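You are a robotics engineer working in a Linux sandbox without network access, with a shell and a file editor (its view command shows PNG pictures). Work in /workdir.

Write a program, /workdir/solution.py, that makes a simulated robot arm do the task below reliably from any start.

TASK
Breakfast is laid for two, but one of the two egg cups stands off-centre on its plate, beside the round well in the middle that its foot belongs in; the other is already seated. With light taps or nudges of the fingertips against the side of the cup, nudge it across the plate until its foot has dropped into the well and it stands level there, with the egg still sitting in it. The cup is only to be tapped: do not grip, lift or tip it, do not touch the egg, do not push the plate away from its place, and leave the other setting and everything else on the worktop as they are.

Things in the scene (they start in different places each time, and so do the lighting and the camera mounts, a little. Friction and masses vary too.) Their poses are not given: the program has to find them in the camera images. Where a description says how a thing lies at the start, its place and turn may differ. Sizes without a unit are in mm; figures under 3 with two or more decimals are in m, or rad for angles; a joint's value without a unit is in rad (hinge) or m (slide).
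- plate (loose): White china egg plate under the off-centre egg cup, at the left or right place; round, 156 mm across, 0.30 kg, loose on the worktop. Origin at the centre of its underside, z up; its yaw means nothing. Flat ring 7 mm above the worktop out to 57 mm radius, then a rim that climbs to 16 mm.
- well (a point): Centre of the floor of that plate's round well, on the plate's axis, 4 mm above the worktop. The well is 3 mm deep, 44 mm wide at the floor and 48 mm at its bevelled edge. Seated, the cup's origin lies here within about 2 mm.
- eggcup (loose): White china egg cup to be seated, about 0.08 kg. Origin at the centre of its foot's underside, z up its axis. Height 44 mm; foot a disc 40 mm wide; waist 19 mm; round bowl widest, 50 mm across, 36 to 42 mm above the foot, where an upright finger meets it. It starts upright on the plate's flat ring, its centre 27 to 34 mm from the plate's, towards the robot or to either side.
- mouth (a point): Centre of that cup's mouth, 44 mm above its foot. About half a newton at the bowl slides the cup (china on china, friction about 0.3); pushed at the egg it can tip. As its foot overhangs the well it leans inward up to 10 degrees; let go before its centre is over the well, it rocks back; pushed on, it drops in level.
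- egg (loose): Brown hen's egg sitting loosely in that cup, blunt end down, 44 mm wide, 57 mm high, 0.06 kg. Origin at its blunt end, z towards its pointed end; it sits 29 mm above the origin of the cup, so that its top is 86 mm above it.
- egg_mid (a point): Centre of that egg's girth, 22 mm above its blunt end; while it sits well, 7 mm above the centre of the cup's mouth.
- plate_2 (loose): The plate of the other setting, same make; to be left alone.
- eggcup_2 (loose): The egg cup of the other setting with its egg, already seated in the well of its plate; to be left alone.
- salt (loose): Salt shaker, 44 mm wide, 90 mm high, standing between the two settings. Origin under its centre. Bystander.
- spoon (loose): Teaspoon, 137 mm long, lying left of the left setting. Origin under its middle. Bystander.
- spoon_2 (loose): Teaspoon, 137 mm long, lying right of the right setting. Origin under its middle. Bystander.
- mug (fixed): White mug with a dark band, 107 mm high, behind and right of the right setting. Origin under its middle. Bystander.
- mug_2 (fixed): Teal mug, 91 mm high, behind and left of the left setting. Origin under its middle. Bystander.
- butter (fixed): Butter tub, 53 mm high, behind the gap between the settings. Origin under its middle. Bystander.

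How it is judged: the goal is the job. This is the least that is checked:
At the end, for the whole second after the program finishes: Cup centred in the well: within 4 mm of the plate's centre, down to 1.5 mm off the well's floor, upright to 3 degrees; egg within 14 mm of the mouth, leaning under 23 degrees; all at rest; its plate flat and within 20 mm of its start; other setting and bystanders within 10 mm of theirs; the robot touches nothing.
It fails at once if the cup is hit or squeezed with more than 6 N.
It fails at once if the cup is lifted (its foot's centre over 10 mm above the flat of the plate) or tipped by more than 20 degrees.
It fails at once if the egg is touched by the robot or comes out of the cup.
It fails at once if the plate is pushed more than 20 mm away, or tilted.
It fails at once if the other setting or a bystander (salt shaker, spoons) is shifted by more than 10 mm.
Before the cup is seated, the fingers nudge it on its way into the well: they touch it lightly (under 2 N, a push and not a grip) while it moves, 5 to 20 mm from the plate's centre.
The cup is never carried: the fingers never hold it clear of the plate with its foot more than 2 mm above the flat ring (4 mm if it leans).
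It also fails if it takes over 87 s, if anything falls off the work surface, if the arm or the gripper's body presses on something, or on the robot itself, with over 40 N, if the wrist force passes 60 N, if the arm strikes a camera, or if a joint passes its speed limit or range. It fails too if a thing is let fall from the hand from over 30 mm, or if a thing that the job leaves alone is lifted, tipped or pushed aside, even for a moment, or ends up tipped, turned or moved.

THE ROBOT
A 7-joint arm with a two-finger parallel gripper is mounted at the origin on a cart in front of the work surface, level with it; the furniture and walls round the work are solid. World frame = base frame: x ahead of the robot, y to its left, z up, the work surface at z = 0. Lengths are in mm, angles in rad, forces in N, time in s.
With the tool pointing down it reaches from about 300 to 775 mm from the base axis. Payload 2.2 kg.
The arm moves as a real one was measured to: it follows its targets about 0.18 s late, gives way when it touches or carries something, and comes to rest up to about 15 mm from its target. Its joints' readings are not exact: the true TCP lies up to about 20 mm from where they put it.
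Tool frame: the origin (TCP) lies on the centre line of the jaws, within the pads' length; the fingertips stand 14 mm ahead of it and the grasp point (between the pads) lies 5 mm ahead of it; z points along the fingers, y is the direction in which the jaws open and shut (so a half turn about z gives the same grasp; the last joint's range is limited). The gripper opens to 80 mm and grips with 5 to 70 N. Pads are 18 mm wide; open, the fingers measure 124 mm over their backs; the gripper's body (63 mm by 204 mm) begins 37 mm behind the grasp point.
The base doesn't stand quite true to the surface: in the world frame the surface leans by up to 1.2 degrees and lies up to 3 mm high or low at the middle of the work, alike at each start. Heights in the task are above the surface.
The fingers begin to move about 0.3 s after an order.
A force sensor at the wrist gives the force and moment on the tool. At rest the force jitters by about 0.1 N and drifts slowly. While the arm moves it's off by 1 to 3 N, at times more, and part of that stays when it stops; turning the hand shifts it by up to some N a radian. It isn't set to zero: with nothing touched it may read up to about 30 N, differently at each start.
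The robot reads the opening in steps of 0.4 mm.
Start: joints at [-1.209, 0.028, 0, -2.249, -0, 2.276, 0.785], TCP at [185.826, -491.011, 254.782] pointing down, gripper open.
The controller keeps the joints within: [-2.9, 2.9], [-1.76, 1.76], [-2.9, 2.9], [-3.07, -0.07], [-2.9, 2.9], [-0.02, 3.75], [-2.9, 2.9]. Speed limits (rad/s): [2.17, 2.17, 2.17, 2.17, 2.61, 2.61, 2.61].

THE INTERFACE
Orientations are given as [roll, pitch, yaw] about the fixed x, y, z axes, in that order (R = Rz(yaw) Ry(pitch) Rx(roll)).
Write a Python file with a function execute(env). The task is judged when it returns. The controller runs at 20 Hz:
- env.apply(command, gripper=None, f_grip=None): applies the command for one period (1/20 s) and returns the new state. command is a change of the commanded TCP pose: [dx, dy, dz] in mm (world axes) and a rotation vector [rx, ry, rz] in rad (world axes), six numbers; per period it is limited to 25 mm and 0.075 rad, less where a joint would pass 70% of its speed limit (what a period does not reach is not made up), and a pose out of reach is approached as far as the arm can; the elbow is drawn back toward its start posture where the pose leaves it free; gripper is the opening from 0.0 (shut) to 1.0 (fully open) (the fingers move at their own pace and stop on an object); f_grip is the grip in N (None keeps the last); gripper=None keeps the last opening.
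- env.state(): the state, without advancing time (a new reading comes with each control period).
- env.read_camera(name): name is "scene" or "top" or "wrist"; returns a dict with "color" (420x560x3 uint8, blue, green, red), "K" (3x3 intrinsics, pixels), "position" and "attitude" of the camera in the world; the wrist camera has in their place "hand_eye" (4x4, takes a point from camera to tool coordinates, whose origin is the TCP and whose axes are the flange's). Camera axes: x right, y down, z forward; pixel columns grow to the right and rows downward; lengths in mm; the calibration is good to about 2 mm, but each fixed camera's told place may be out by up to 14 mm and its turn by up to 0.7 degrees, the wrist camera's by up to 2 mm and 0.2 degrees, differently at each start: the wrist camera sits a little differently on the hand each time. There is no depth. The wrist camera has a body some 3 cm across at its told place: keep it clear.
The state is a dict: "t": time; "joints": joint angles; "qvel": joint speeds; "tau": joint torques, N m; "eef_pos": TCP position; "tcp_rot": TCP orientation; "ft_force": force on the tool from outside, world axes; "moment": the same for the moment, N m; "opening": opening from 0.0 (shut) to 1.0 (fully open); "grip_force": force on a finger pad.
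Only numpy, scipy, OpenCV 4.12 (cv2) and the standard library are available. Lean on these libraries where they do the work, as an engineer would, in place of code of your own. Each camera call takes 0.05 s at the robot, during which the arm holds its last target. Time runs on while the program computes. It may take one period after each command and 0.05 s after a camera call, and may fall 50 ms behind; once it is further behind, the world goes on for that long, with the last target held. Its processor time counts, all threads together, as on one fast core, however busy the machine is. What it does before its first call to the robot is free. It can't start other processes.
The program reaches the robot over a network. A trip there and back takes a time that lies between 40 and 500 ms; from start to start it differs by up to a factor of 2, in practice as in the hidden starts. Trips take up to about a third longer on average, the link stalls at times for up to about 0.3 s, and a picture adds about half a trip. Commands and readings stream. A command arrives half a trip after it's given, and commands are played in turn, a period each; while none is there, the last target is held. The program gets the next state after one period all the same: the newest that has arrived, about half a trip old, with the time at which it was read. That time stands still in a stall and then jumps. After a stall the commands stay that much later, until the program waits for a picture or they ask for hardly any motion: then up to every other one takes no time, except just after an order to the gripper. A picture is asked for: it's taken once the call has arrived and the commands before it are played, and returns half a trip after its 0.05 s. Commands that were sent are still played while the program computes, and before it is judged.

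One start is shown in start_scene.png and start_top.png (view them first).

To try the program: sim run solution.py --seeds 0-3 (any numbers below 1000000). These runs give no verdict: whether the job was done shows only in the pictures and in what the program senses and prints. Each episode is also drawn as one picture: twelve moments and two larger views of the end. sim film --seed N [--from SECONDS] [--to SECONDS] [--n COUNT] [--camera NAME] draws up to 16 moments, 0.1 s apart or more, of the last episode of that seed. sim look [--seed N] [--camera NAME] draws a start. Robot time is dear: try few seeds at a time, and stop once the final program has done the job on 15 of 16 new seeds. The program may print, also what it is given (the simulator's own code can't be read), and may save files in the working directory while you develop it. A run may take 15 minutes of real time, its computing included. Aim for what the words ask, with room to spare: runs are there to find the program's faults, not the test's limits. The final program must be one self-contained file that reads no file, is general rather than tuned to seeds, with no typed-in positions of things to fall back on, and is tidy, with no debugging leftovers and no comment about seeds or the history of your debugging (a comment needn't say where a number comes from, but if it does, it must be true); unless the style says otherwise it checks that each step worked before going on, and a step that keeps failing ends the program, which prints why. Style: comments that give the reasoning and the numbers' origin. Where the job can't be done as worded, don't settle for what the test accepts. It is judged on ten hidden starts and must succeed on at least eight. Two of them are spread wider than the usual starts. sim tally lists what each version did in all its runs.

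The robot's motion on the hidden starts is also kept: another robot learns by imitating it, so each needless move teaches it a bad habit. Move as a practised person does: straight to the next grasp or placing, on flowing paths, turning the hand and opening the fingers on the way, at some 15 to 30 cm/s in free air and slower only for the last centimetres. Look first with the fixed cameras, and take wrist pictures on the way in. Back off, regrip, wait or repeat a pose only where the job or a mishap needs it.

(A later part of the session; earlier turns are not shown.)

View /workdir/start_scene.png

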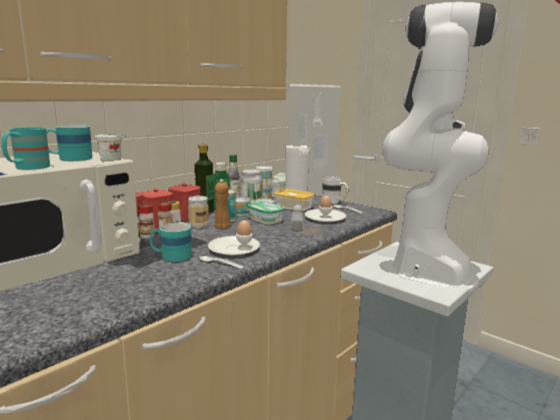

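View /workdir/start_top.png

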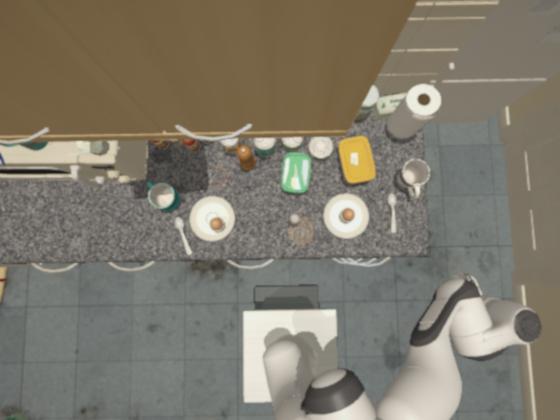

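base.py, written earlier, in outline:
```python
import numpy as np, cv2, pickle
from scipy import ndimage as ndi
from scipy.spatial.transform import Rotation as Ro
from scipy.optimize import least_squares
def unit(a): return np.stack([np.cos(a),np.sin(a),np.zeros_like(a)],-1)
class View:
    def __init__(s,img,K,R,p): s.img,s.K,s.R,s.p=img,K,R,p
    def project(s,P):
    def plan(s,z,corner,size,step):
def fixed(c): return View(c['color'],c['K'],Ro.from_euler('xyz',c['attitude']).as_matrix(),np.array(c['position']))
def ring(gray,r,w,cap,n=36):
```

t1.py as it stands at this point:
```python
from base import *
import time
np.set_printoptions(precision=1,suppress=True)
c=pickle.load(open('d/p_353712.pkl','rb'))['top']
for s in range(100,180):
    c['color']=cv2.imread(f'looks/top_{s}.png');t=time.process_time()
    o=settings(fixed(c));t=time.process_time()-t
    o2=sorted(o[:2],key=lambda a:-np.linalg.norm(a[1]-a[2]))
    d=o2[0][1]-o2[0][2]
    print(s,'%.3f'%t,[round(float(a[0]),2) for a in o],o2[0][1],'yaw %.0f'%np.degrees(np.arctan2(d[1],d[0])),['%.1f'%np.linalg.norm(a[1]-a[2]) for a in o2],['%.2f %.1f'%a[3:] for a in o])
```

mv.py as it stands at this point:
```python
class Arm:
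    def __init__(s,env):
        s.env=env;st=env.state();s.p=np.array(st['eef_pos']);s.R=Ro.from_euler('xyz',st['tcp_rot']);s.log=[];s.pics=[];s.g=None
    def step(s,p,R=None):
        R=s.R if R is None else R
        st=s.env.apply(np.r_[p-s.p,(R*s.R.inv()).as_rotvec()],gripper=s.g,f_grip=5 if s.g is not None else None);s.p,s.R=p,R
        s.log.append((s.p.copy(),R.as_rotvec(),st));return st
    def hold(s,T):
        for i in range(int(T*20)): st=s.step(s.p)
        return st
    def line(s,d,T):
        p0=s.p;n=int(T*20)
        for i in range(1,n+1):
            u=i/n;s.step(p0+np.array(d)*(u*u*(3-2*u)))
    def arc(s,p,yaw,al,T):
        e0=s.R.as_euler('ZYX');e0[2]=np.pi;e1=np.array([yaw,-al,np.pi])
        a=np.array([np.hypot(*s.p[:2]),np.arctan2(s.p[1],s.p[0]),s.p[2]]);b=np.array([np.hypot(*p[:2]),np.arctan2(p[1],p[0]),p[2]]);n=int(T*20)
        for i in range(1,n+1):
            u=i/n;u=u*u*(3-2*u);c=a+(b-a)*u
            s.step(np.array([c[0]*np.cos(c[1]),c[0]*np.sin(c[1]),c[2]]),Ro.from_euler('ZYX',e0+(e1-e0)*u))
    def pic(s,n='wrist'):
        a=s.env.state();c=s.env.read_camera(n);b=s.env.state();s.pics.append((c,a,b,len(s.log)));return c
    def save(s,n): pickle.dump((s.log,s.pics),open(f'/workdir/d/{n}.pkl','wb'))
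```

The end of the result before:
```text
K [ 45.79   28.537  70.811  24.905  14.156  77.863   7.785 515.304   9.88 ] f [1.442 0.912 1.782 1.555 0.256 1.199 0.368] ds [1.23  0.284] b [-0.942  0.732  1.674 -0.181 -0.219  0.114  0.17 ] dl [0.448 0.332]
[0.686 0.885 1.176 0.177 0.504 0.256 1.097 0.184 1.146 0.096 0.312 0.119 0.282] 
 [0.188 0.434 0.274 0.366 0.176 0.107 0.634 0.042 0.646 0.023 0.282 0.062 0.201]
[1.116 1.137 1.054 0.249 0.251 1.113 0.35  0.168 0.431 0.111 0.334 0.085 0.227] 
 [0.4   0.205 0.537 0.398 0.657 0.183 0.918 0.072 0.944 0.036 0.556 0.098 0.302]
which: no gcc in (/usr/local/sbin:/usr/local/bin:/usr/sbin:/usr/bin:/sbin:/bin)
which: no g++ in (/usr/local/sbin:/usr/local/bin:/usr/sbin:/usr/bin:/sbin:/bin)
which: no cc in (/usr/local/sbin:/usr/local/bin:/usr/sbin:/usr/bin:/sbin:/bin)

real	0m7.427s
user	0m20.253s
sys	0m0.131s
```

```bash
cd /workdir; cat > t3.py <<'E'
from base import *
np.set_printoptions(precision=2,suppress=True)
c=pickle.load(open('d/p_353712.pkl','rb'))['top']
ims=[]
def rs(gray,r_in,r_out,cap,n=24):
    m=int(max(r_in,r_out)+2);g=np.pad(gray,m,mode='edge');H,W=gray.shape;sc=np.zeros_like(gray)
    for a in np.arange(n)*2*np.pi/n:
        (i,j),(k,l)=[(m+round(q*np.cos(a)),m+round(q*np.sin(a))) for q in (r_in,r_out)]
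        sc+=np.minimum(g[i:i+H,j:j+W]-g[k:k+H,l:l+W],cap)
    return sc/(n*cap)
for s in range(100,180):
    c['color']=cv2.imread(f'looks/top_{s}.png');v=fixed(c)
    o=settings(v)[:2];ys=sorted(a[1][1] for a in o)
    cor=np.array([270.,-600]);st=2.5
    im=v.plan(85,cor,(340,1200),st);g=np.log(im.mean(2)+8)
    XY=cor+st*np.indices(g.shape).transpose(1,2,0)
    free=np.min([np.linalg.norm(XY-a[1],axis=2) for a in o],0)>100
    sc=rs(cv2.GaussianBlur(g,(0,0),1),10/st,24/st,.3)
    sat=cv2.GaussianBlur((im.max(2)-im.min(2))/im.max(2).clip(1),(0,0),6)
    sc*=free&(XY[...,1]>ys[0]-30)&(XY[...,1]<ys[1]+30)
    im=im.astype(np.uint8);r=[]
    for k in range(3):
        i,j=np.unravel_index(sc.argmax(),sc.shape);r.append(sc.max());cv2.circle(im,(int(j),int(i)),12,[(0,0,255),(0,255,255),(255,0,0)][k],1);cv2.circle(sc,(int(j),int(i)),12,0,-1)
    im=im[::-1,::-1][:,110:380].copy();cv2.putText(im,'%d %.2f %.2f %.2f'%(s,*r),(3,130),0,.45,(0,255,255),1);ims.append(im)
ims+=[ims[0]*0]*4
cv2.imwrite('m.png',np.vstack([np.hstack(ims[i:i+7]) for i in range(0,84,7)]))
# cupboard corner
o=pickle.load(open('d/p_353712.pkl','rb'));A=[];b=[]
for n,px in(('top',(352,124)),('scene',(287,90))):
    v=fixed(o[n]);d=v.R@np.linalg.solve(v.K,[*px,1.]);d/=np.linalg.norm(d);M=np.eye(3)-np.outer(d,d);A.append(M);b.append(M@v.p)
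print(np.linalg.lstsq(np.vstack(A),np.concatenate(b))[:2])
E
python3 t3.py
```

View /workdir/m.png

```text
(array([ 631.41, -131.47,  426.47]), array([9.02]))
```

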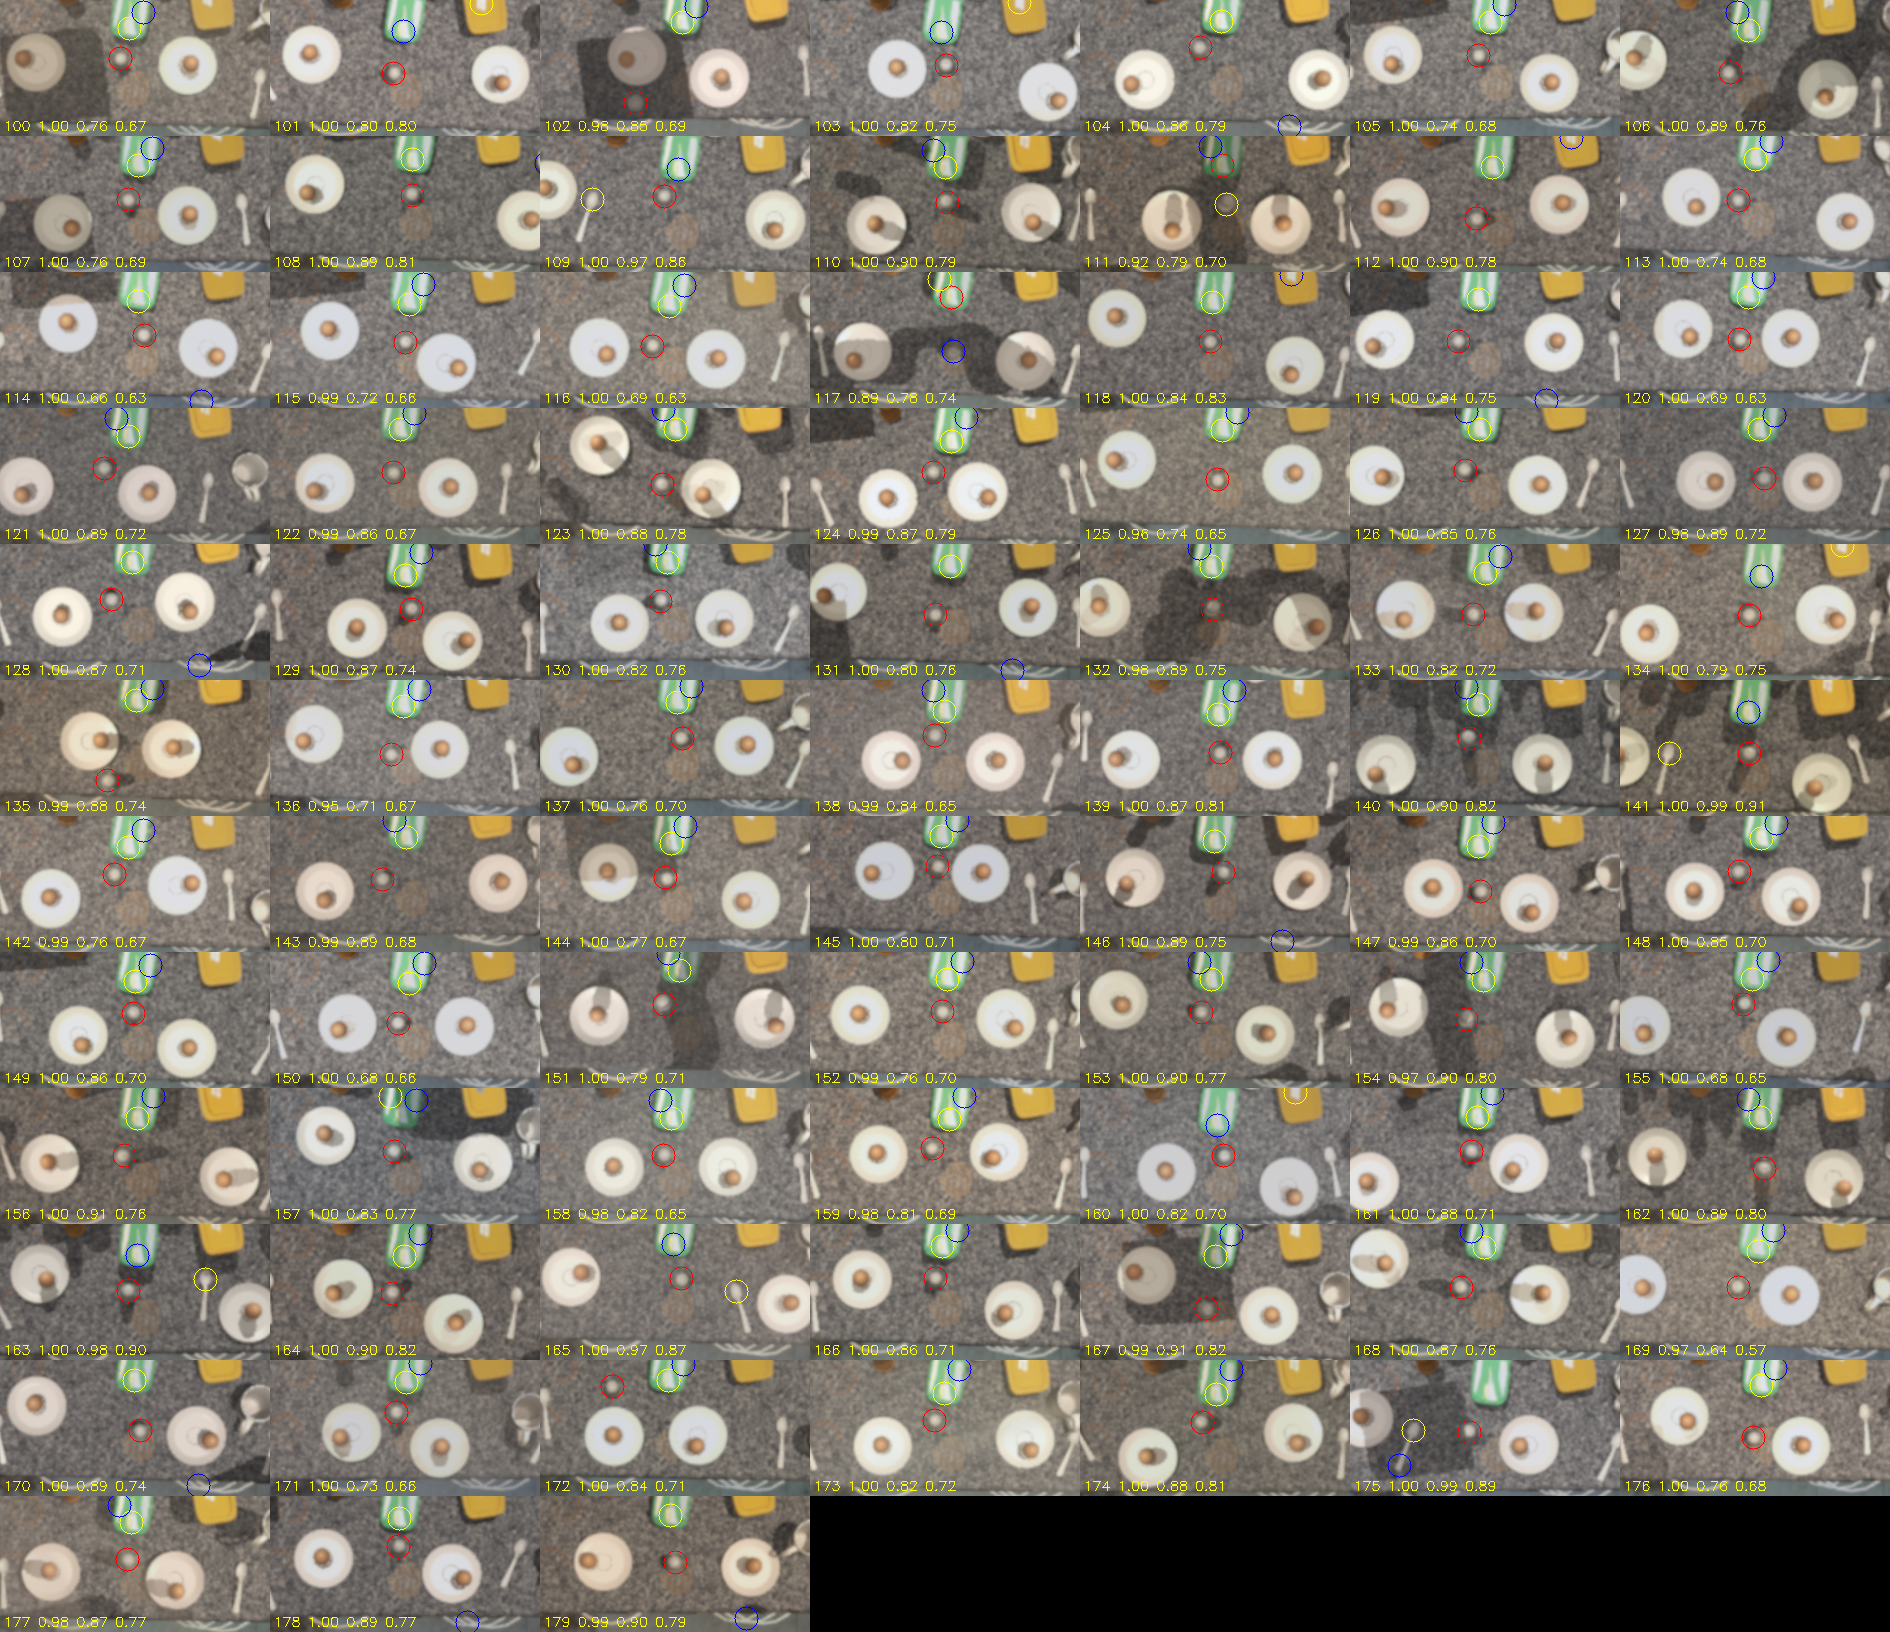

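```bash
cd /workdir; cat > solution.py <<'E'
"""Nudge the off-centre egg cup into the well of its plate.

The top camera finds the two settings and what stands near them. The shut fingertips then come
down behind the cup and push it towards the plate's centre with their flat side. A flat face
drives a round cup along its normal, so the hand's heading steers and small sideways errors of
the arm hardly matter. Every close move is measured against the plate in a wrist picture, which
cancels the errors of the joint readings and of the fixed cameras.

Lengths are in mm, angles in rad, times in s. "Plate frame": origin at the centre of the plate's
underside, z along its axis, x and y as near to the world's as its lean allows.
"""
import cv2
import numpy as np
from scipy import ndimage
from scipy.optimize import least_squares
from scipy.spatial.transform import Rotation

# ---- Sizes from the task description; heights are above the worktop.
RIM_R, RIM_Z = 78.0, 16.0
WELL_R, WELL_Z = 23.0, 5.5       # middle of the well's bevel, which shows as a brown ring
FOOT_R = 20.0
BOWL_R = 25.0
EGG_R, EGG_TIP = 22.0, 35.0      # radius at the girth; height from the girth to the pointed end
GIRTH_Z = 58.0                   # flat ring 7 + egg's seat 29 + girth 22
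SALT_R, SALT_H = 22.0, 90.0
WHITE_MUG_H, TEAL_MUG_H = 107.0, 91.0
TIP_AHEAD, PAD_HALF = 14.0, 9.0  # fingertips ahead of the TCP; half a pad's width
BODY_BEHIND, BODY_HALF_LENGTH = 32.0, 102.0
BODY_HALF_WIDTH = 21.0           # of the body's lower part, measured by touching a mug with it

# ---- The nudge.
TILT = np.radians(8)   # leans the hand back: its body clears the egg by about 10 mm
PUSH_Z = 42.0          # the bowl is widest at 43-49 on the ring and at 40-46 in the well
STANDOFF = 9.0         # gap to the bowl on coming down
LOOK_Z = 145.0         # fingertips over the highest mug even with the arm's 20 mm of error
LOOK_BEHIND = 15.0     # puts most of the plate in the wrist camera's view
HALFWAY = 14.0         # the bowl's distance from the centre when the aim is checked
OVERRUN = 1.0

PERIOD = 0.05
AIR_SPEED, NEAR_SPEED, PUSH_SPEED = 290.0, 160.0, 28.0   # peaks, mm/s
TURN_SPEED = 1.2                                         # rad/s; a period allows 1.5


class Failure(Exception):
    """A step that did not work; the text says why."""


def heading(angle):
    """Horizontal unit vector(s)."""
    return np.stack([np.cos(angle), np.sin(angle), np.zeros_like(angle)], axis=-1)


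def up(z):
    return np.array([0.0, 0.0, z])


def flat(point):
    return np.array([point[0], point[1], 0.0])


# ======================================================================== pictures

class View:
    """A picture and the pose of its camera in some frame. Hidden pixels are NaN."""

    def __init__(self, image, K, rot, pos):
        self.image, self.K, self.rot, self.pos = image, K, rot, pos

    def project(self, points):
        rays = (points - self.pos) @ self.rot.as_matrix() @ self.K.T
        return rays[..., :2] / np.maximum(rays[..., 2:], 1e-3)

    def colours(self, pixels):
        return cv2.remap(self.image, pixels.astype(np.float32), None, cv2.INTER_LINEAR,
                         borderValue=(np.nan,) * 3)

    def plan(self, centre, half_x, half_y, step):
        """The level plane through `centre` seen from straight above: points and colours."""
        x, y = np.meshgrid(np.arange(-half_x, half_x, step), np.arange(-half_y, half_y, step),
                           indexing="ij")
        points = centre + np.dstack([x, y, np.zeros_like(x)])
        return points, self.colours(self.project(points))

    def seen_from(self, origin, lean):
        """The same picture, in the frame that has the given origin and orientation."""
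        return View(self.image, self.K, lean.inv() * self.rot, lean.inv().apply(self.pos - origin))


def top_view(env):
    shot = env.read_camera("top")
    return View(shot["color"].astype(np.float32), shot["K"],
                Rotation.from_euler("xyz", shot["attitude"]), np.array(shot["position"]))


def wrist_view(shot, pos, rot):
    """The wrist picture for a TCP pose, with the shut fingers blanked out."""
    hand_eye = shot["hand_eye"]
    view = View(shot["color"].astype(np.float32), shot["K"],
                rot * Rotation.from_matrix(hand_eye[:3, :3]), pos + rot.apply(hand_eye[:3, 3]))
    # Corners of the fingers' outline in the tool frame, with 3 mm to spare.
    corners = [(x, side * y, z) for x in (-12, 12) for side in (-1, 1)
               for y, z in ((17, 16), (19, 0), (32, -18))]
    outline = cv2.convexHull(view.project(pos + rot.apply(corners)).astype(np.int32))
    cv2.fillConvexPoly(view.image, outline, (np.nan,) * 3)
    return view


def lightness(bgr):
    """Logarithmic, so that an edge has the same contrast in sun and in shadow."""
    return np.log(bgr.mean(axis=-1) + 8)


def brownness(bgr):
    return (bgr[..., 2] - bgr[..., 0]) / (bgr.sum(axis=-1) + 30)


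def ring_score(values, inner, outer, contrast):
    """For each cell, the share of directions in which `values` falls by `contrast` between two
    radii (in cells). Capping the fall keeps one strong edge from passing for a circle."""
    pad = int(outer) + 1
    padded = np.pad(values, pad, constant_values=np.nan)
    rows, cols = values.shape
    directions = heading(np.linspace(0, 2 * np.pi, 32, endpoint=False))[:, :2]

    def shifted(offset):
        i, j = pad + np.rint(offset).astype(int)
        return padded[i:i + rows, j:j + cols]

    total = np.zeros_like(values)
    for direction in directions:
        fall = np.minimum(shifted(inner * direction) - shifted(outer * direction), contrast)
        total += np.where(np.isnan(fall), 0, fall)
    return total / (len(directions) * contrast)


def peaks(score, points, least):
    """Centres of the patches where `score` passes `least`, best first."""
    labels, count = ndimage.label(score > least)
    found = []
    for label in range(1, count + 1):
        inside = labels == label
        centre = np.average(points[inside], axis=0, weights=(score[inside] - least) ** 2)
        found.append((score[inside].max(), centre))
    return [centre for _, centre in sorted(found, key=lambda peak: -peak[0])]


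def egg_blob(view, plate):
    """Rough place of the egg on a plate: the largest patch browner than the china, or None."""
    points, colours = view.plan(flat(plate) + up(plate[2] + GIRTH_Z), 66, 66, 1.5)
    brown = brownness(colours)
    on_plate = (np.linalg.norm((points - plate)[..., :2], axis=-1) < 64) & ~np.isnan(brown)
    if not on_plate.any():
        return None
    brown = np.where(on_plate, brown - np.median(brown[on_plate]), 0)
    # The egg covers 12 % of this disc and is some 0.15 browner than china in any light.
    labels, count = ndimage.label(brown > max(np.percentile(brown, 96) / 2, 0.04))
    if count == 0:
        return None
    egg = labels == np.bincount(labels.ravel())[1:].argmax() + 1
    radius = 1.5 * np.sqrt(egg.sum() / np.pi)
    return flat(points[egg].mean(axis=0) - plate) if 14 < radius < 30 else None


def survey(view):
    """From the top picture: the plate to work on (world), its cup and the tall things round it
    (both relative to that plate), the latter as upright cylinders (centre, radius, height)."""
    def worktop(z):   # all that the arm can reach ahead of itself, in cells of 3 mm
        return view.plan(np.array([490.0, 0.0, z]), 290, 660, 3.0)

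    points, colours = worktop(RIM_Z)
    score = ring_score(lightness(colours), (RIM_R - 6) / 3, (RIM_R + 6) / 3, 0.35)
    settings = [(flat(plate), egg_blob(view, flat(plate))) for plate in peaks(score, points, 0.7)]
    settings = [setting for setting in settings if setting[1] is not None][:2]
    if len(settings) < 2:
        raise Failure("the top camera does not show two plates with an egg on each")
    (other, _), (plate, cup) = sorted(settings, key=lambda setting: np.linalg.norm(setting[1]))

    points, colours = worktop(SALT_H)
    light = lightness(colours)
    off_plates = np.minimum(*(np.linalg.norm((points - p)[..., :2], axis=-1)
                              for p in (plate, other))) > RIM_R + SALT_R
    right, left = sorted([plate[1], other[1]])
    y = points[..., 1]
    things = [(other, BOWL_R, GIRTH_Z + EGG_TIP)]

    # The salt's cap is a small light disc; so are parts of the label on the green butter tub.
    # A spoon's bowl may score as well as the cap, so all close runners-up count too.
    green = colours[..., 1] > 1.25 * colours[..., 2]
    allowed = (off_plates & (y > right - 60) & (y < left + 60)
               & (ndimage.uniform_filter(green.astype(float), 17) < 0.05))
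    score = ring_score(ndimage.gaussian_filter(light, 0.8), 10 / 3, 24 / 3, 0.3) * allowed
    things += [(salt, SALT_R, SALT_H) for salt in peaks(score, points, 0.93 * score.max())]

    # A mug's rim is a light ring of about 42 mm radius. Its handle may point anywhere, reaches
    # some 35 mm further and begins about 12 mm lower.
    score = ring_score(light, 41 / 3, 53 / 3, 0.25) * off_plates
    for side, height in ((y < right - 60, WHITE_MUG_H), (y > left + 60, TEAL_MUG_H)):
        for mug in peaks(score * side, points, max(0.5, 0.85 * (score * side).max())):
            things += [(mug, 46.0, height), (mug, 80.0, height - 12)]
    return plate, cup, [(flat(centre - plate), radius, height) for centre, radius, height in things]


def strongest(response, offsets, least):
    """Per row, whether the response peaks above `least` and where, between samples. Rows that
    are hidden close to the peak don't count."""
    filled = np.nan_to_num(response, nan=-np.inf)
    best = filled[:, 1:-1].argmax(axis=1) + 1
    before, peak, after = (response[np.arange(len(best)), best + k] for k in (-1, 0, 1))
    found = (peak > least) & (peak >= before) & (peak >= after)
    shift = 0.5 * (before - after) / np.minimum(before - 2 * peak + after, -1e-9)
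    return found, offsets[best] + shift * (offsets[1] - offsets[0])


def falling_edge(profiles, width):
    """Mean of the `width` samples before each place less that of those after it, weighted
    towards the place so that the peak is sharp."""
    ramp = np.arange(1.0, width + 1)
    return ndimage.correlate1d(profiles, np.r_[ramp, 0, -ramp[::-1]] / ramp.sum(), mode="nearest")


def trace_circle(view, radius, z, reach, respond, least):
    """Pixels at which `respond` peaks along the spokes of a circle round the frame's z axis."""
    spokes = heading(np.linspace(0, 2 * np.pi, 120, endpoint=False))
    radii = radius + np.arange(-reach, reach + 0.01, 0.25)
    colours = view.colours(view.project(spokes[:, None] * radii[:, None] + up(z)))
    found, at = strongest(respond(colours), radii, least)
    return view.project(spokes[found] * at[found, None] + up(z))


def radii_at(view, pixels, z):
    """How far from the frame's z axis the rays through these pixels meet the plane at `z`."""
    rays = np.c_[pixels, np.ones(len(pixels))] @ np.linalg.inv(view.K).T @ view.rot.as_matrix().T
    return np.linalg.norm((view.pos + rays * (z - view.pos[2]) / rays[:, 2:])[:, :2], axis=1)


def rim_response(colours):
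    """China against worktop. The grain of the worktop has edges as strong as the rim's, but
    no even, light stretch inside them."""
    light = lightness(colours)
    inside = ndimage.minimum_filter1d(np.nan_to_num(light), 10, origin=4, mode="nearest")
    inside = np.roll(inside, 3, axis=1)
    darkest = np.nanmax(inside) - 1.0
    return np.where(inside > darkest, falling_edge(np.exp(light - np.nanmax(inside)), 4), 0 * light)


def well_response(colours):
    """A thin line with less blue than the china 2 mm to either side."""
    blue = ndimage.gaussian_filter1d(np.log(colours[..., 0] + 8), 2, truncate=2)
    sides = np.minimum(np.roll(blue, 8, axis=1), np.roll(blue, -8, axis=1))
    sides[:, :8] = sides[:, -8:] = np.nan
    return sides - blue


def fit_plate(view, origin, lean):
    """Refine the plate's origin and lean on its rim and its well. The well lies lower than the
    rim and is concentric with it, which fixes the lean; 1.5 degrees from level costs as much as
    three points 0.3 mm off their circle."""
    guess = np.r_[origin, lean.as_rotvec()[:2]]

    def frame(x):
        return x[:3], Rotation.from_rotvec([x[3], x[4], 0.0])

    def misfit(x):
        local = view.seen_from(*frame(x))
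        return np.r_[radii_at(local, rim, RIM_Z) - RIM_R, radii_at(local, well, WELL_Z) - WELL_R,
                     x[3:] * 20]

    for reach, tolerance in ((14, 1.0), (6, 0.3), (5, 0.3)):
        local = view.seen_from(*frame(guess))
        rim = trace_circle(local, RIM_R, RIM_Z, reach, rim_response, 0.12)
        well = trace_circle(local, WELL_R, WELL_Z, 4.5, well_response, 0.06)
        if len(rim) < 25:
            raise Failure("the wrist camera shows too little of the plate's rim")
        if reach > 10:
            well = well[:0]
        fit = least_squares(misfit, guess, loss="cauchy", f_scale=tolerance, max_nfev=12,
                            x_scale=[1, 1, 1, 0.01, 0.01], ftol=1e-4)
        guess = fit.x
    if np.sum(np.abs(fit.fun[:len(rim)]) < 0.6) < 25:
        raise Failure("the outline in the wrist picture is not the plate's")
    return frame(guess)


def fit_egg(view, guess):
    """The egg's axis in the plate frame from its outline, or None if too little of it shows.
    Only the belt round the girth is used: the cup hides what is lower, and the pointed end may
    lean."""
    heights = np.arange(-14.0, EGG_TIP, 1.0)
    radii = EGG_R * np.sqrt(1 - (heights / np.where(heights > 0, EGG_TIP, EGG_R)) ** 2)
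    spokes = heading(np.linspace(0, 2 * np.pi, 72, endpoint=False))
    shell = (radii[:, None, None] * spokes + (GIRTH_Z + heights)[:, None, None] * up(1))
    shell = shell.reshape(-1, 3)
    normals = spokes[:, :2]
    centre = flat(guess)
    for reach in (24, 8):   # pixels
        outermost = shell[(view.project(shell + centre) @ normals.T).argmax(axis=0)]
        offsets = np.arange(-reach, reach + 0.01, 0.5)
        pixels = view.project(outermost + centre)
        colours = view.colours(pixels[:, None] + normals[:, None] * offsets[:, None])
        found, at = strongest(falling_edge(brownness(colours), 5), offsets, 0.06)
        found &= (outermost[:, 2] > GIRTH_Z - 6) & (outermost[:, 2] < GIRTH_Z + 16)
        if found.sum() < 20:
            return None
        edge = (pixels + normals * at[:, None])[found]

        def misfit(x):   # the height is free by a few mm: the cup sinks and leans on its way
            return np.r_[np.sum((view.project(outermost[found] + x) - edge) * normals[found], 1),
                         x[2] * 0.5]

        fit = least_squares(misfit, centre, loss="cauchy", max_nfev=12, ftol=1e-4)
        centre = fit.x
    return centre if np.sum(np.abs(fit.fun) < 1.5) >= 20 else None


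def find_plate(view, expected):
    """The plate's origin from scratch, within 60 mm of where it is expected."""
    points, colours = view.plan(expected + up(RIM_Z), 150, 150, 2.5)
    score = ring_score(lightness(colours), (RIM_R - 8) / 2.5, (RIM_R + 8) / 2.5, 0.5)
    score *= np.linalg.norm((points - expected)[..., :2], axis=-1) < 60
    found = peaks(score, points, max(0.3, 0.85 * score.max()))
    if not found:
        raise Failure("the plate is not where the top camera showed it")
    return found[0] - up(RIM_Z)


# ======================================================================== the arm

# Link table (a, d, alpha) of a Franka Panda, whose joint limits and start pose this arm has.
LINKS = [(0, 333, 0), (0, 0, -np.pi / 2), (0, 316, np.pi / 2), (82.5, 0, np.pi / 2),
         (-82.5, 384, -np.pi / 2), (0, 0, np.pi / 2), (88, 0, np.pi / 2)]
LAST_JOINT_TO_TCP = 205.6
# The arm behaves like springs (N m/rad at the joints; N/m and N m/rad at the TCP) that pull it
# to its target against dry friction (N m). These values reproduce logged moves to about 1 mm.
JOINT_SPRINGS = np.diag([40, 30, 50, 25, 35, 25, 10.0])
TCP_SPRINGS = np.diag([400, 400, 400, 15, 15, 15.0])
FRICTION = np.array([0.5, 1.0, 0.5, 1.3, 0.6, 0.3, 0.5])
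ELBOW_RETURN = 0.05   # share of joint 3 that the controller tries to take back each period


def jacobian(joints):
    """TCP velocity (m) and turn for each joint."""
    pose, origins, axes = np.eye(4), [], []
    for (a, d, alpha), angle in zip(LINKS, joints):
        ca, sa, c, s = np.cos(alpha), np.sin(alpha), np.cos(angle), np.sin(angle)
        pose = pose @ [[c, -s, 0, a], [s * ca, c * ca, -sa, -d * sa],
                       [s * sa, c * sa, ca, d * ca], [0, 0, 0, 1]]
        origins.append(pose[:3, 3])
        axes.append(pose[:3, 2])
    tcp = origins[-1] + LAST_JOINT_TO_TCP * axes[-1]
    return np.hstack([np.cross(axes, tcp - origins) / 1000, axes]).T


def joint_step(joints, shift, turn):
    """How the controller moves the joints for a small change of pose, and the Jacobian there."""
    J = jacobian(joints)
    inverse = np.linalg.pinv(J)
    elbow = -ELBOW_RETURN * joints[2] * (np.eye(7) - inverse @ J)[:, 2]
    return inverse @ np.r_[shift / 1000, turn] + elbow, J


def ease(u):
    u = np.clip(u, 0, 1)
    return u * u * (3 - 2 * u)


def progress(duration, ramp):
    """Share of a move done after each period, at a steady speed between smooth ramps."""
    count = int(np.ceil((duration + ramp) / PERIOD))
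    t = (np.arange(count) + 0.5) * PERIOD
    speed = ease(t / ramp) * ease((count * PERIOD - t) / ramp)
    return np.cumsum(speed) / speed.sum()


class Arm:
    """Streams poses to the robot. Friction alone would leave the TCP up to 7 mm off, on a side
    that changes whenever a joint reverses, so each target is sent ahead by the stretch that the
    springs need to overcome it. What is left is measured at every stop."""

    def __init__(self, env):
        self.env = env
        state = env.state()
        self.pos, self.rot = self.pose_of(state)     # where the TCP is meant to be
        self.joints = np.array(state["joints"])      # the same in joint angles
        self.sliding = np.zeros(7)                   # each joint's friction, from -1 to 1
        self.lead = np.zeros(6)                      # target less pose, due to that friction

    @staticmethod
    def pose_of(state):
        return np.array(state["eef_pos"]), Rotation.from_euler("xyz", state["tcp_rot"])

    def step(self, pos, rot):
        shift, turn = pos - self.pos, (rot * self.rot.inv()).as_rotvec()
        change, J = joint_step(self.joints, shift, turn)
        self.joints += change
        # Friction changes sides over 1 mrad of travel, but in no fewer than five periods.
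        self.sliding = np.clip(self.sliding + np.clip(change / 0.0005, -0.4, 0.4), -1, 1)
        stretch = np.linalg.solve(JOINT_SPRINGS + J.T @ TCP_SPRINGS @ J, FRICTION * self.sliding)
        lead = J @ stretch * [1000, 1000, 1000, 1, 1, 1]
        state = self.env.apply(np.r_[shift, turn] + lead - self.lead, gripper=0.0, f_grip=5.0)
        self.pos, self.rot, self.lead = pos, rot, lead
        return state

    def settle(self):
        """Wait out the arm's lag of 0.18 s."""
        for _ in range(4):
            self.step(self.pos, self.rot)

    def look(self):
        """A wrist picture at rest. Later moves count from the pose measured with it."""
        self.settle()
        shot = self.env.read_camera("wrist")
        self.pos, self.rot = self.pose_of(self.env.state())
        return wrist_view(shot, self.pos, self.rot)

    def swing(self, pos, rot):
        """The long move: an arc round the base, since the straight line passes inside the arm's
        reach. The yaw takes the way round that keeps the last joint within its range."""
        def coordinates(p, r):
            azimuth = np.arctan2(p[1], p[0])
            yaw, pitch, roll = r.as_euler("ZYX")
            return np.array([np.hypot(p[0], p[1]), azimuth, p[2],
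                             azimuth + wrist_yaw(yaw, azimuth), pitch, roll % (2 * np.pi)])

        start = coordinates(self.pos, self.rot)
        span = coordinates(pos, rot) - start
        length = np.linalg.norm([span[0], span[1] * (start[0] + span[0] / 2), span[2]])
        for u in progress(max(length / AIR_SPEED, abs(span[3]) / TURN_SPEED), 0.6):
            radius, azimuth, z, *angles = start + u * span
            self.step(radius * heading(azimuth) + up(z), Rotation.from_euler("ZYX", angles))

    def move(self, pos, rot, speed, ramp, via=None):
        """Move to a pose, on a straight line or on a parabola drawn towards `via`."""
        start, start_rot = self.pos, self.rot
        via = (start + pos) / 2 if via is None else via
        turn = (rot * start_rot.inv()).as_rotvec()
        s = np.linspace(0, 1, 30)[:, None]
        path = (1 - s) ** 2 * start + 2 * s * (1 - s) * via + s ** 2 * pos
        along = np.r_[0, np.cumsum(np.linalg.norm(np.diff(path, axis=0), axis=1))]
        for u in progress(max(along[-1] / speed, np.linalg.norm(turn) / TURN_SPEED), ramp):
            point = np.array([np.interp(u * along[-1], along, axis) for axis in path.T])
            self.step(point, Rotation.from_rotvec(u * turn) * start_rot)


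def wrist_yaw(yaw, azimuth):
    """The hand's yaw relative to the arm's plane, within half a turn of 45 degrees, where the
    last joint is in the middle of its range."""
    return (yaw - azimuth + 0.75 * np.pi) % (2 * np.pi) - 0.75 * np.pi


# ======================================================================== the job

class Posture:
    """How the hand is held for a push towards `yaw`.

    roll    about the push direction; lifts one end of the hand's body over a neighbour
    facing  +1 with the camera ahead, over the cup; -1 with the hand turned half round
    """

    def __init__(self, yaw, roll, facing):
        self.yaw, self.roll, self.facing = yaw, roll, facing
        self.ahead = heading(yaw)
        self.rot = (Rotation.from_euler("ZYX", [yaw, -TILT, np.pi + roll])
                    * Rotation.from_euler("z", 0 if facing > 0 else np.pi))

    def tcp(self, cup, behind, z=PUSH_Z):
        """TCP that puts the fingertips' leading edge `behind` the cup's axis at height `z`. The
        point of contact is 3 mm off the seam between the fingers, so that one of them pushes."""
        edge = self.rot.apply([self.facing * PAD_HALF, 3.0, TIP_AHEAD])
        return flat(cup) - behind * self.ahead + up(z) - edge

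    def clearance(self, cup, things):
        """Least gap between the hand's body and the tops of `things` over the whole push."""
        spokes = heading(np.linspace(0, 2 * np.pi, 32, endpoint=False))
        tops = np.vstack([centre + share * radius * spokes + up(height)
                          for centre, radius, height in things for share in (0.5, 1)])
        gaps = []
        for behind in np.linspace(BOWL_R + STANDOFF, BOWL_R - np.linalg.norm(cup), 4):
            x, y, z = self.rot.inv().apply(tops - self.tcp(cup, behind)).T
            outside = np.c_[abs(x) - BODY_HALF_WIDTH, abs(y) - BODY_HALF_LENGTH, z + BODY_BEHIND]
            gaps.append(outside.max(axis=1).min())
        return min(gaps)


def towards_centre(cup):
    return np.arctan2(-cup[1], -cup[0])


def choose_posture(plate, cup, things, facing=None):
    """The least roll that leaves 12 mm round the hand's body, or else the roomiest."""
    yaw = towards_centre(cup)
    if facing is None:
        # The last joint stands at 45 degrees less the wrist's yaw and ends at 2.9; tilt, roll
        # and the correction of the aim may add 0.45.
        tcp = plate + cup - (BOWL_R + STANDOFF + PAD_HALF) * heading(yaw)
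        last_joint = np.pi / 4 - wrist_yaw(yaw, np.arctan2(tcp[1], tcp[0]))
        facing = 1 if abs(last_joint) < 2.45 else -1
    options = [Posture(yaw, np.radians(roll), facing)
               for roll in (0, 5, -5, 10, -10, 15, -15, 20, -20)]
    return max(options, key=lambda posture: min(posture.clearance(cup, things), 12.0))


class Job:
    def __init__(self, env):
        self.origin, self.cup, self.things = survey(top_view(env))
        self.lean = Rotation.identity()
        self.arm = Arm(env)
        self.posture = choose_posture(self.origin, self.cup, self.things)

    def pose(self, cup, behind, z=PUSH_Z):
        """World pose of the TCP for the fingertips at a place given in the plate frame."""
        return (self.origin + self.lean.apply(self.posture.tcp(cup, behind, z)),
                self.lean * self.posture.rot)

    def measure(self, view):
        """Update the plate's frame from a wrist picture; returns the picture in that frame."""
        self.origin, self.lean = fit_plate(view, self.origin, self.lean)
        return view.seen_from(self.origin, self.lean)

    def aim(self, cup):
        self.cup = flat(cup)
        self.posture = Posture(towards_centre(cup), self.posture.roll, self.posture.facing)

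    def run(self):
        arm = self.arm
        arm.swing(*self.pose(self.cup, LOOK_BEHIND, LOOK_Z))
        view = arm.look()
        self.origin = find_plate(view, self.origin)
        view = self.measure(view)
        egg = fit_egg(view, self.cup)
        if egg is None:
            raise Failure("no egg")
        self.cup = flat(egg)
        self.posture = choose_posture(self.origin, self.cup, self.things, self.posture.facing)
        self.report("look", egg)
        via = self.pose(self.cup, BOWL_R + STANDOFF + 6, LOOK_Z - 20)[0]
        arm.move(*self.pose(self.cup, BOWL_R + STANDOFF), NEAR_SPEED, 0.45, via)
        egg = fit_egg(self.measure(arm.look()), self.cup)
        self.report("down", egg)
        if egg is not None:
            self.aim(egg)
        half = -HALFWAY * self.posture.ahead
        arm.move(*self.pose(half, BOWL_R), PUSH_SPEED, 0.3)
        egg = fit_egg(self.measure(arm.look()), half)
        self.report("half", egg)
        arm.move(*self.pose(np.zeros(3), BOWL_R - OVERRUN), PUSH_SPEED, 0.3)
        egg = fit_egg(self.measure(arm.look()), np.zeros(3))
        self.report("end", egg)
        via = self.pose(np.zeros(3), BOWL_R + 25, PUSH_Z + 8)[0]
        arm.move(*self.pose(np.zeros(3), BOWL_R + 15, LOOK_Z - 25), NEAR_SPEED, 0.45, via)
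        egg = fit_egg(self.measure(arm.look()), np.zeros(3))
        self.report("away", egg)

    def report(self, name, egg):
        p = self.posture
        axes = Rotation.from_euler("z", -p.yaw)
        tip = self.arm.pos + self.arm.rot.apply([p.facing * PAD_HALF, 3.0, TIP_AHEAD])
        tip = axes.apply(self.lean.inv().apply(tip - self.origin))
        err = np.degrees((self.lean.inv() * self.arm.rot * p.rot.inv()).as_rotvec())
        print("%-5s t %.1f" % (name, self.arm.env.state()["t"]), "plate", self.origin.round(1), "lean", np.degrees(self.lean.as_rotvec()[:2]).round(1),
              "yaw %.0f roll %.0f f %d" % (np.degrees(p.yaw), np.degrees(p.roll), p.facing), "tip", tip.round(1), "rot", axes.apply(err).round(1),
              "egg", None if egg is None else axes.apply(egg).round(1), "q7 %.2f" % self.arm.env.state()["joints"][6])


def execute(env):
    try:
        Job(env).run()
    except Failure as failure:
        print("Stopped:", failure)
E
cat > t4.py <<'E'
from solution import *
import pickle,time
np.set_printoptions(precision=2,suppress=True)
class E:
    def __init__(s,c): s.c=c
    def read_camera(s,n): return s.c
log,pics=pickle.load(open('d/a129.pkl','rb'))
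plate,cup,things=survey(top_view(E(pics[0][0])));print(plate,cup,things)
for c,a,b,n in pics[2:]:
    t=time.process_time()
    v=wrist_view(c,*Arm.pose_of(b));o=find_plate(v,plate);t1=time.process_time();o2,l=fit_plate(v,o,Rotation.identity());t2=time.process_time()
    e=fit_egg(v.seen_from(o2,l),cup);t3=time.process_time()
    print(o,o2,np.degrees(l.as_rotvec()),e,'%.3f %.3f %.3f'%(t1-t,t2-t1,t3-t2))
c=pickle.load(open('d/p_353712.pkl','rb'))['top'];ims=[]
for s in range(100,180):
    c['color']=cv2.imread(f'looks/top_{s}.png');v=top_view(E(c));t=time.process_time()
    plate,cup,things=survey(v);p=choose_posture(plate,cup,things);t=time.process_time()-t
    P,im=v.plan(np.array([460,0,90.]),180,600,4.4);im=np.nan_to_num(im).astype(np.uint8)
    for ce,r,h in things: cv2.circle(im,tuple(int(x) for x in ((ce+plate-P[0,0])/4.4)[1::-1]),int(r/4.4),(0,0,255))
    im=im[::-1,::-1].copy();cv2.putText(im,'%d r%.0f f%d c%.0f'%(s,np.degrees(p.roll),p.facing,p.clearance(cup,things)),(3,78),0,.45,(0,255,255),1);ims.append(im)
print(t)
ims+=[ims[0]*0]*4
cv2.imwrite('m.png',np.vstack([np.hstack(ims[i:i+6]) for i in range(0,84,6)]))
E
OMP_NUM_THREADS=1 python3 t4.py
```

View /workdir/m.png

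```text
[490.48 129.64   0.  ] [-24.58 -19.8    0.  ] [(array([ -21.27, -287.38,    0.  ]), 25.0, 93.0), (array([ -32.65, -147.24,    0.  ]), 22.0, 90.0), (array([191.41,   0.75,   0.  ]), 22.0, 90.0), (array([ 147.29, -541.29,    0.  ]), 46.0, 107.0), (array([ 147.29, -541.29,    0.  ]), 80.0, 95.0), (array([-99.46, 307.37,   0.  ]), 46.0, 91.0), (array([-99.46, 307.37,   0.  ]), 80.0, 79.0)]
[498.1  144.83   0.  ] [500.54 147.14   3.03] [-0.81 -1.78  0.  ] [-23.51 -21.05  -1.93] 0.007 0.038 0.012
[500.01 142.54   0.  ] [502.15 144.58   3.62] [-0.82 -1.62  0.  ] [-23.73 -21.    -1.2 ] 0.005 0.033 0.011
[499.51 143.65   0.  ] [501.71 145.38   3.75] [-0.72 -1.68  0.  ] [-23.53 -21.02  -0.75] 0.005 0.033 0.010
[499.55 143.3    0.  ] [501.85 145.35   3.69] [-0.82 -1.47  0.  ] [-23.84 -21.24  -0.68] 0.005 0.033 0.010
[498.59 142.62   0.  ] [501.94 145.26   3.66] [-0.76 -1.48  0.  ] [-23.89 -21.27  -0.65] 0.005 0.033 0.010
[498.81 142.91   0.  ] [501.98 145.34   3.65] [-0.79 -1.3   0.  ] [-24.08 -21.33  -0.6 ] 0.005 0.037 0.011
[498.42 142.87   0.  ] [501.92 145.24   3.65] [-0.76 -1.44  0.  ] [-23.89 -21.26  -0.63] 0.005 0.029 0.008
[500.06 144.1    0.  ] [501.74 145.29   3.76] [-0.7 -1.6  0. ] [-23.68 -21.08  -0.57] 0.005 0.026 0.011
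0.04379878000000037
```

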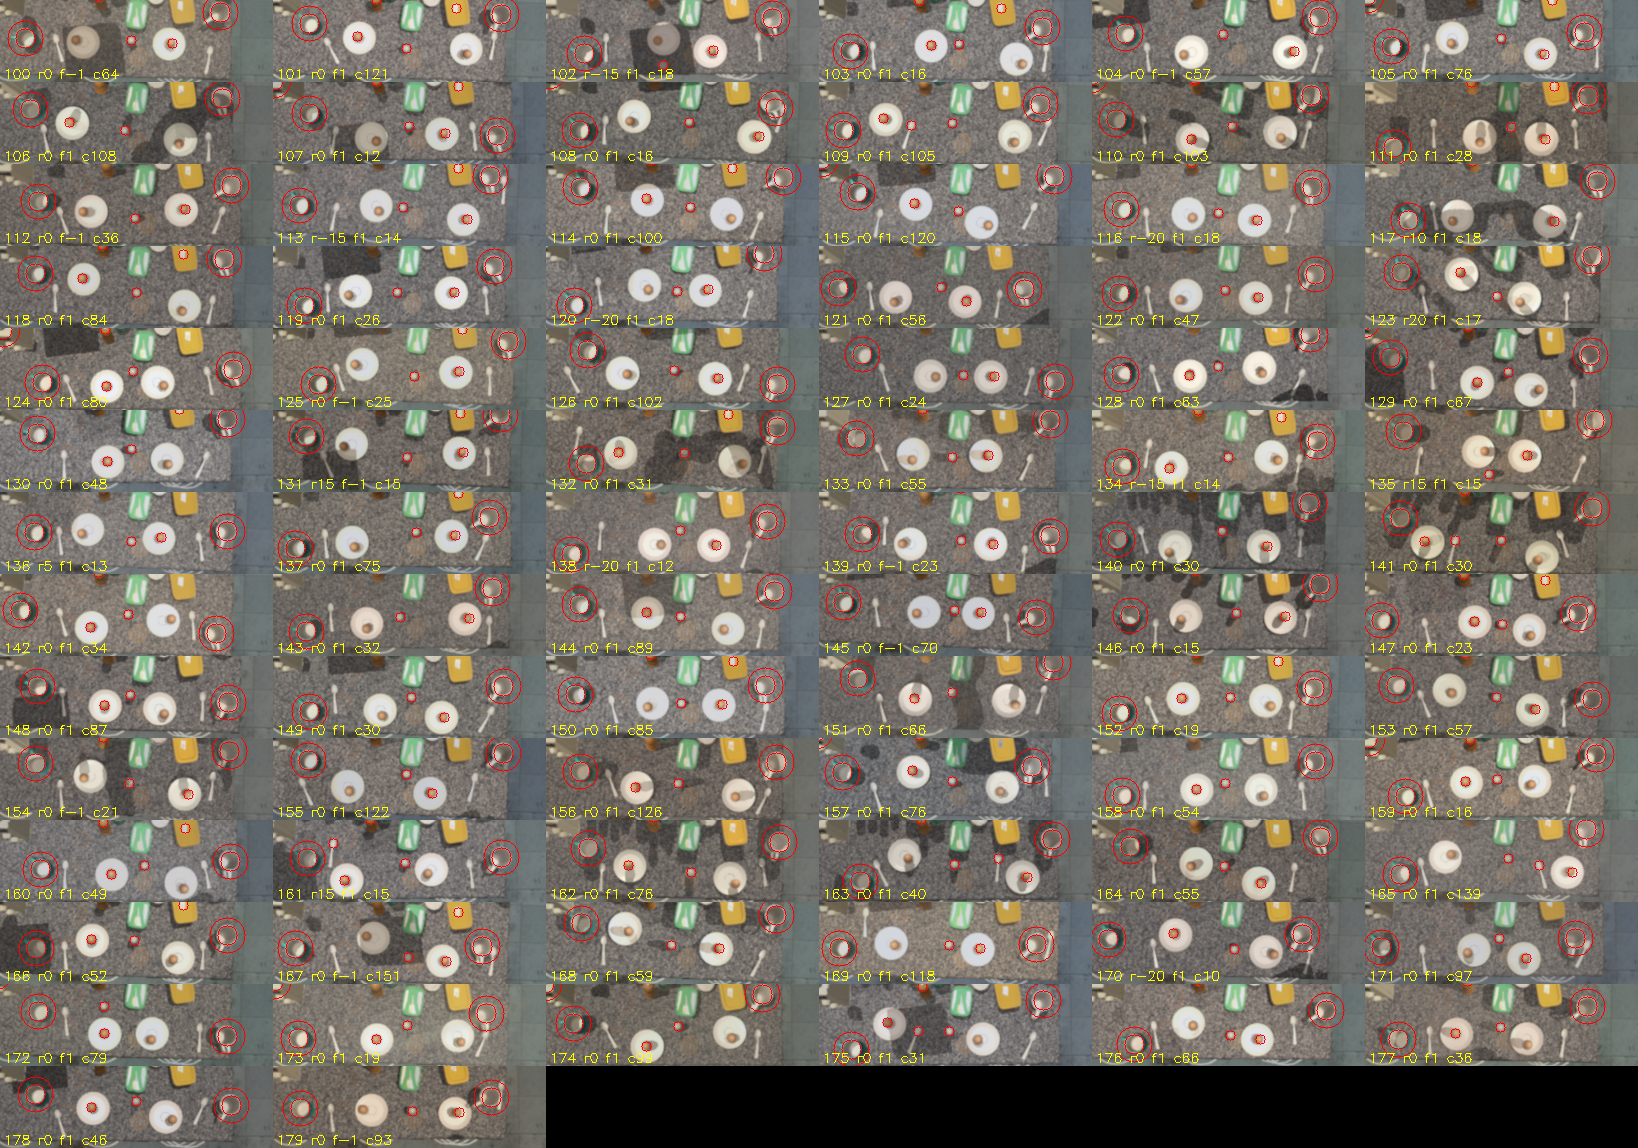

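```bash
cd /workdir; python3 - <<'E'
s=open('solution.py').read()
s=s.replace("""    # The salt's cap is a small light disc; so are parts of the label on the green butter tub.
""","""    # The salt's cap is a small light disc; so are the labels on the green and yellow tubs.
""").replace("""    green = colours[..., 1] > 1.25 * colours[..., 2]
""","""    blue, green, red = np.moveaxis(colours, -1, 0)
    tub = (green > 1.25 * red) | (green > 1.8 * blue)
""").replace("uniform_filter(green.astype","uniform_filter(tub.astype")
open('solution.py','w').write(s)
E
cat > wrap.py <<'E'

_execute=execute
class _Env:
    def __init__(s,env):
        s.env=env;st=env.state();s.p=np.array(st['eef_pos']);s.R=Rotation.from_euler('xyz',st['tcp_rot']);s.log=[];s.pics=[]
    def state(s): return s.env.state()
    def apply(s,c,**k):
        st=s.env.apply(c,**k);s.p=s.p+c[:3];s.R=Rotation.from_rotvec(c[3:])*s.R;s.log.append((s.p,s.R.as_rotvec(),st));return st
    def read_camera(s,n):
        a=s.env.state();c=s.env.read_camera(n);s.pics.append((c,a,s.env.state(),len(s.log)));return c
def execute(env):
    import pickle
    np.set_printoptions(suppress=True,linewidth=200)
    e=_Env(env)
    try: _execute(e)
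    finally:
        n='r%d'%(abs(e.pics[0][0]['position'][0])*1000);print('log',n)
        pickle.dump((e.log,e.pics),open(f'/workdir/d/{n}.pkl','wb'))
E
cat > show.py <<'E'
import sys,pickle,cv2,numpy as np
rows=[]
for n in sys.argv[1:]:
    log,pics=pickle.load(open(f'd/{n}.pkl','rb'));im=[c['color'] for c,*_ in pics[1:]][-4:];im+=[im[0]*0]*(4-len(im));rows.append(np.hstack(im))
cv2.imwrite('m.png',np.vstack(rows))
E
cat solution.py wrap.py > dev.py; sim run dev.py --seeds 110
```

```text
seed 110: ran (11.63 s, 0.05 s of it while the program computed)
  peaks (forces smoothed over 0.04 s; joint_speed as a share of its limit): {'wrist_N': 2.03, 'joint_speed': 0.23}
  printed:
    look  t 3.0 plate [ 482.1 -275.1    8.4] lean [-1.5 -0.4] yaw -8 roll 0 f 1 tip [-73.2   2.7 135.5] rot [2.  1.3 0.7] egg [-30.8  -0.   -0.4] q7 0.23
    down  t 4.8 plate [ 484.4 -272.8    9.8] lean [-1.7 -0.9] yaw -8 roll 0 f 1 tip [-65.5  -0.7  39.6] rot [0.7 0.3 0.2] egg [-30.5  -0.2   0.3] q7 0.29
    half  t 6.8 plate [ 482.8 -272.2    8.3] lean [-1.4 -0.8] yaw -8 roll 0 f 1 tip [-37.   -0.2  45.6] rot [-0.4 -0.4 -0.1] egg [-12.1   0.7   4.1] q7 0.32
    end   t 8.4 plate [ 482.6 -272.6    8.3] lean [-1.6 -0.7] yaw -8 roll 0 f 1 tip [-25.4  -1.2  44. ] rot [ 0.1 -0.1 -0.4] egg [-0.7 -0.4  3.8] q7 0.33
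    away  t 10.2 plate [ 482.5 -273.6    8.3] lean [-1.4 -0.8] yaw -8 roll 0 f 1 tip [-35.2  -1.3 120.6] rot [-0.7  0.3  0.2] egg [-9.6  0.5 -1.4] q7 0.33
    log r327477
seed 110 drawn, picture: /workdir/pics/film_4_110.png
1 run
```

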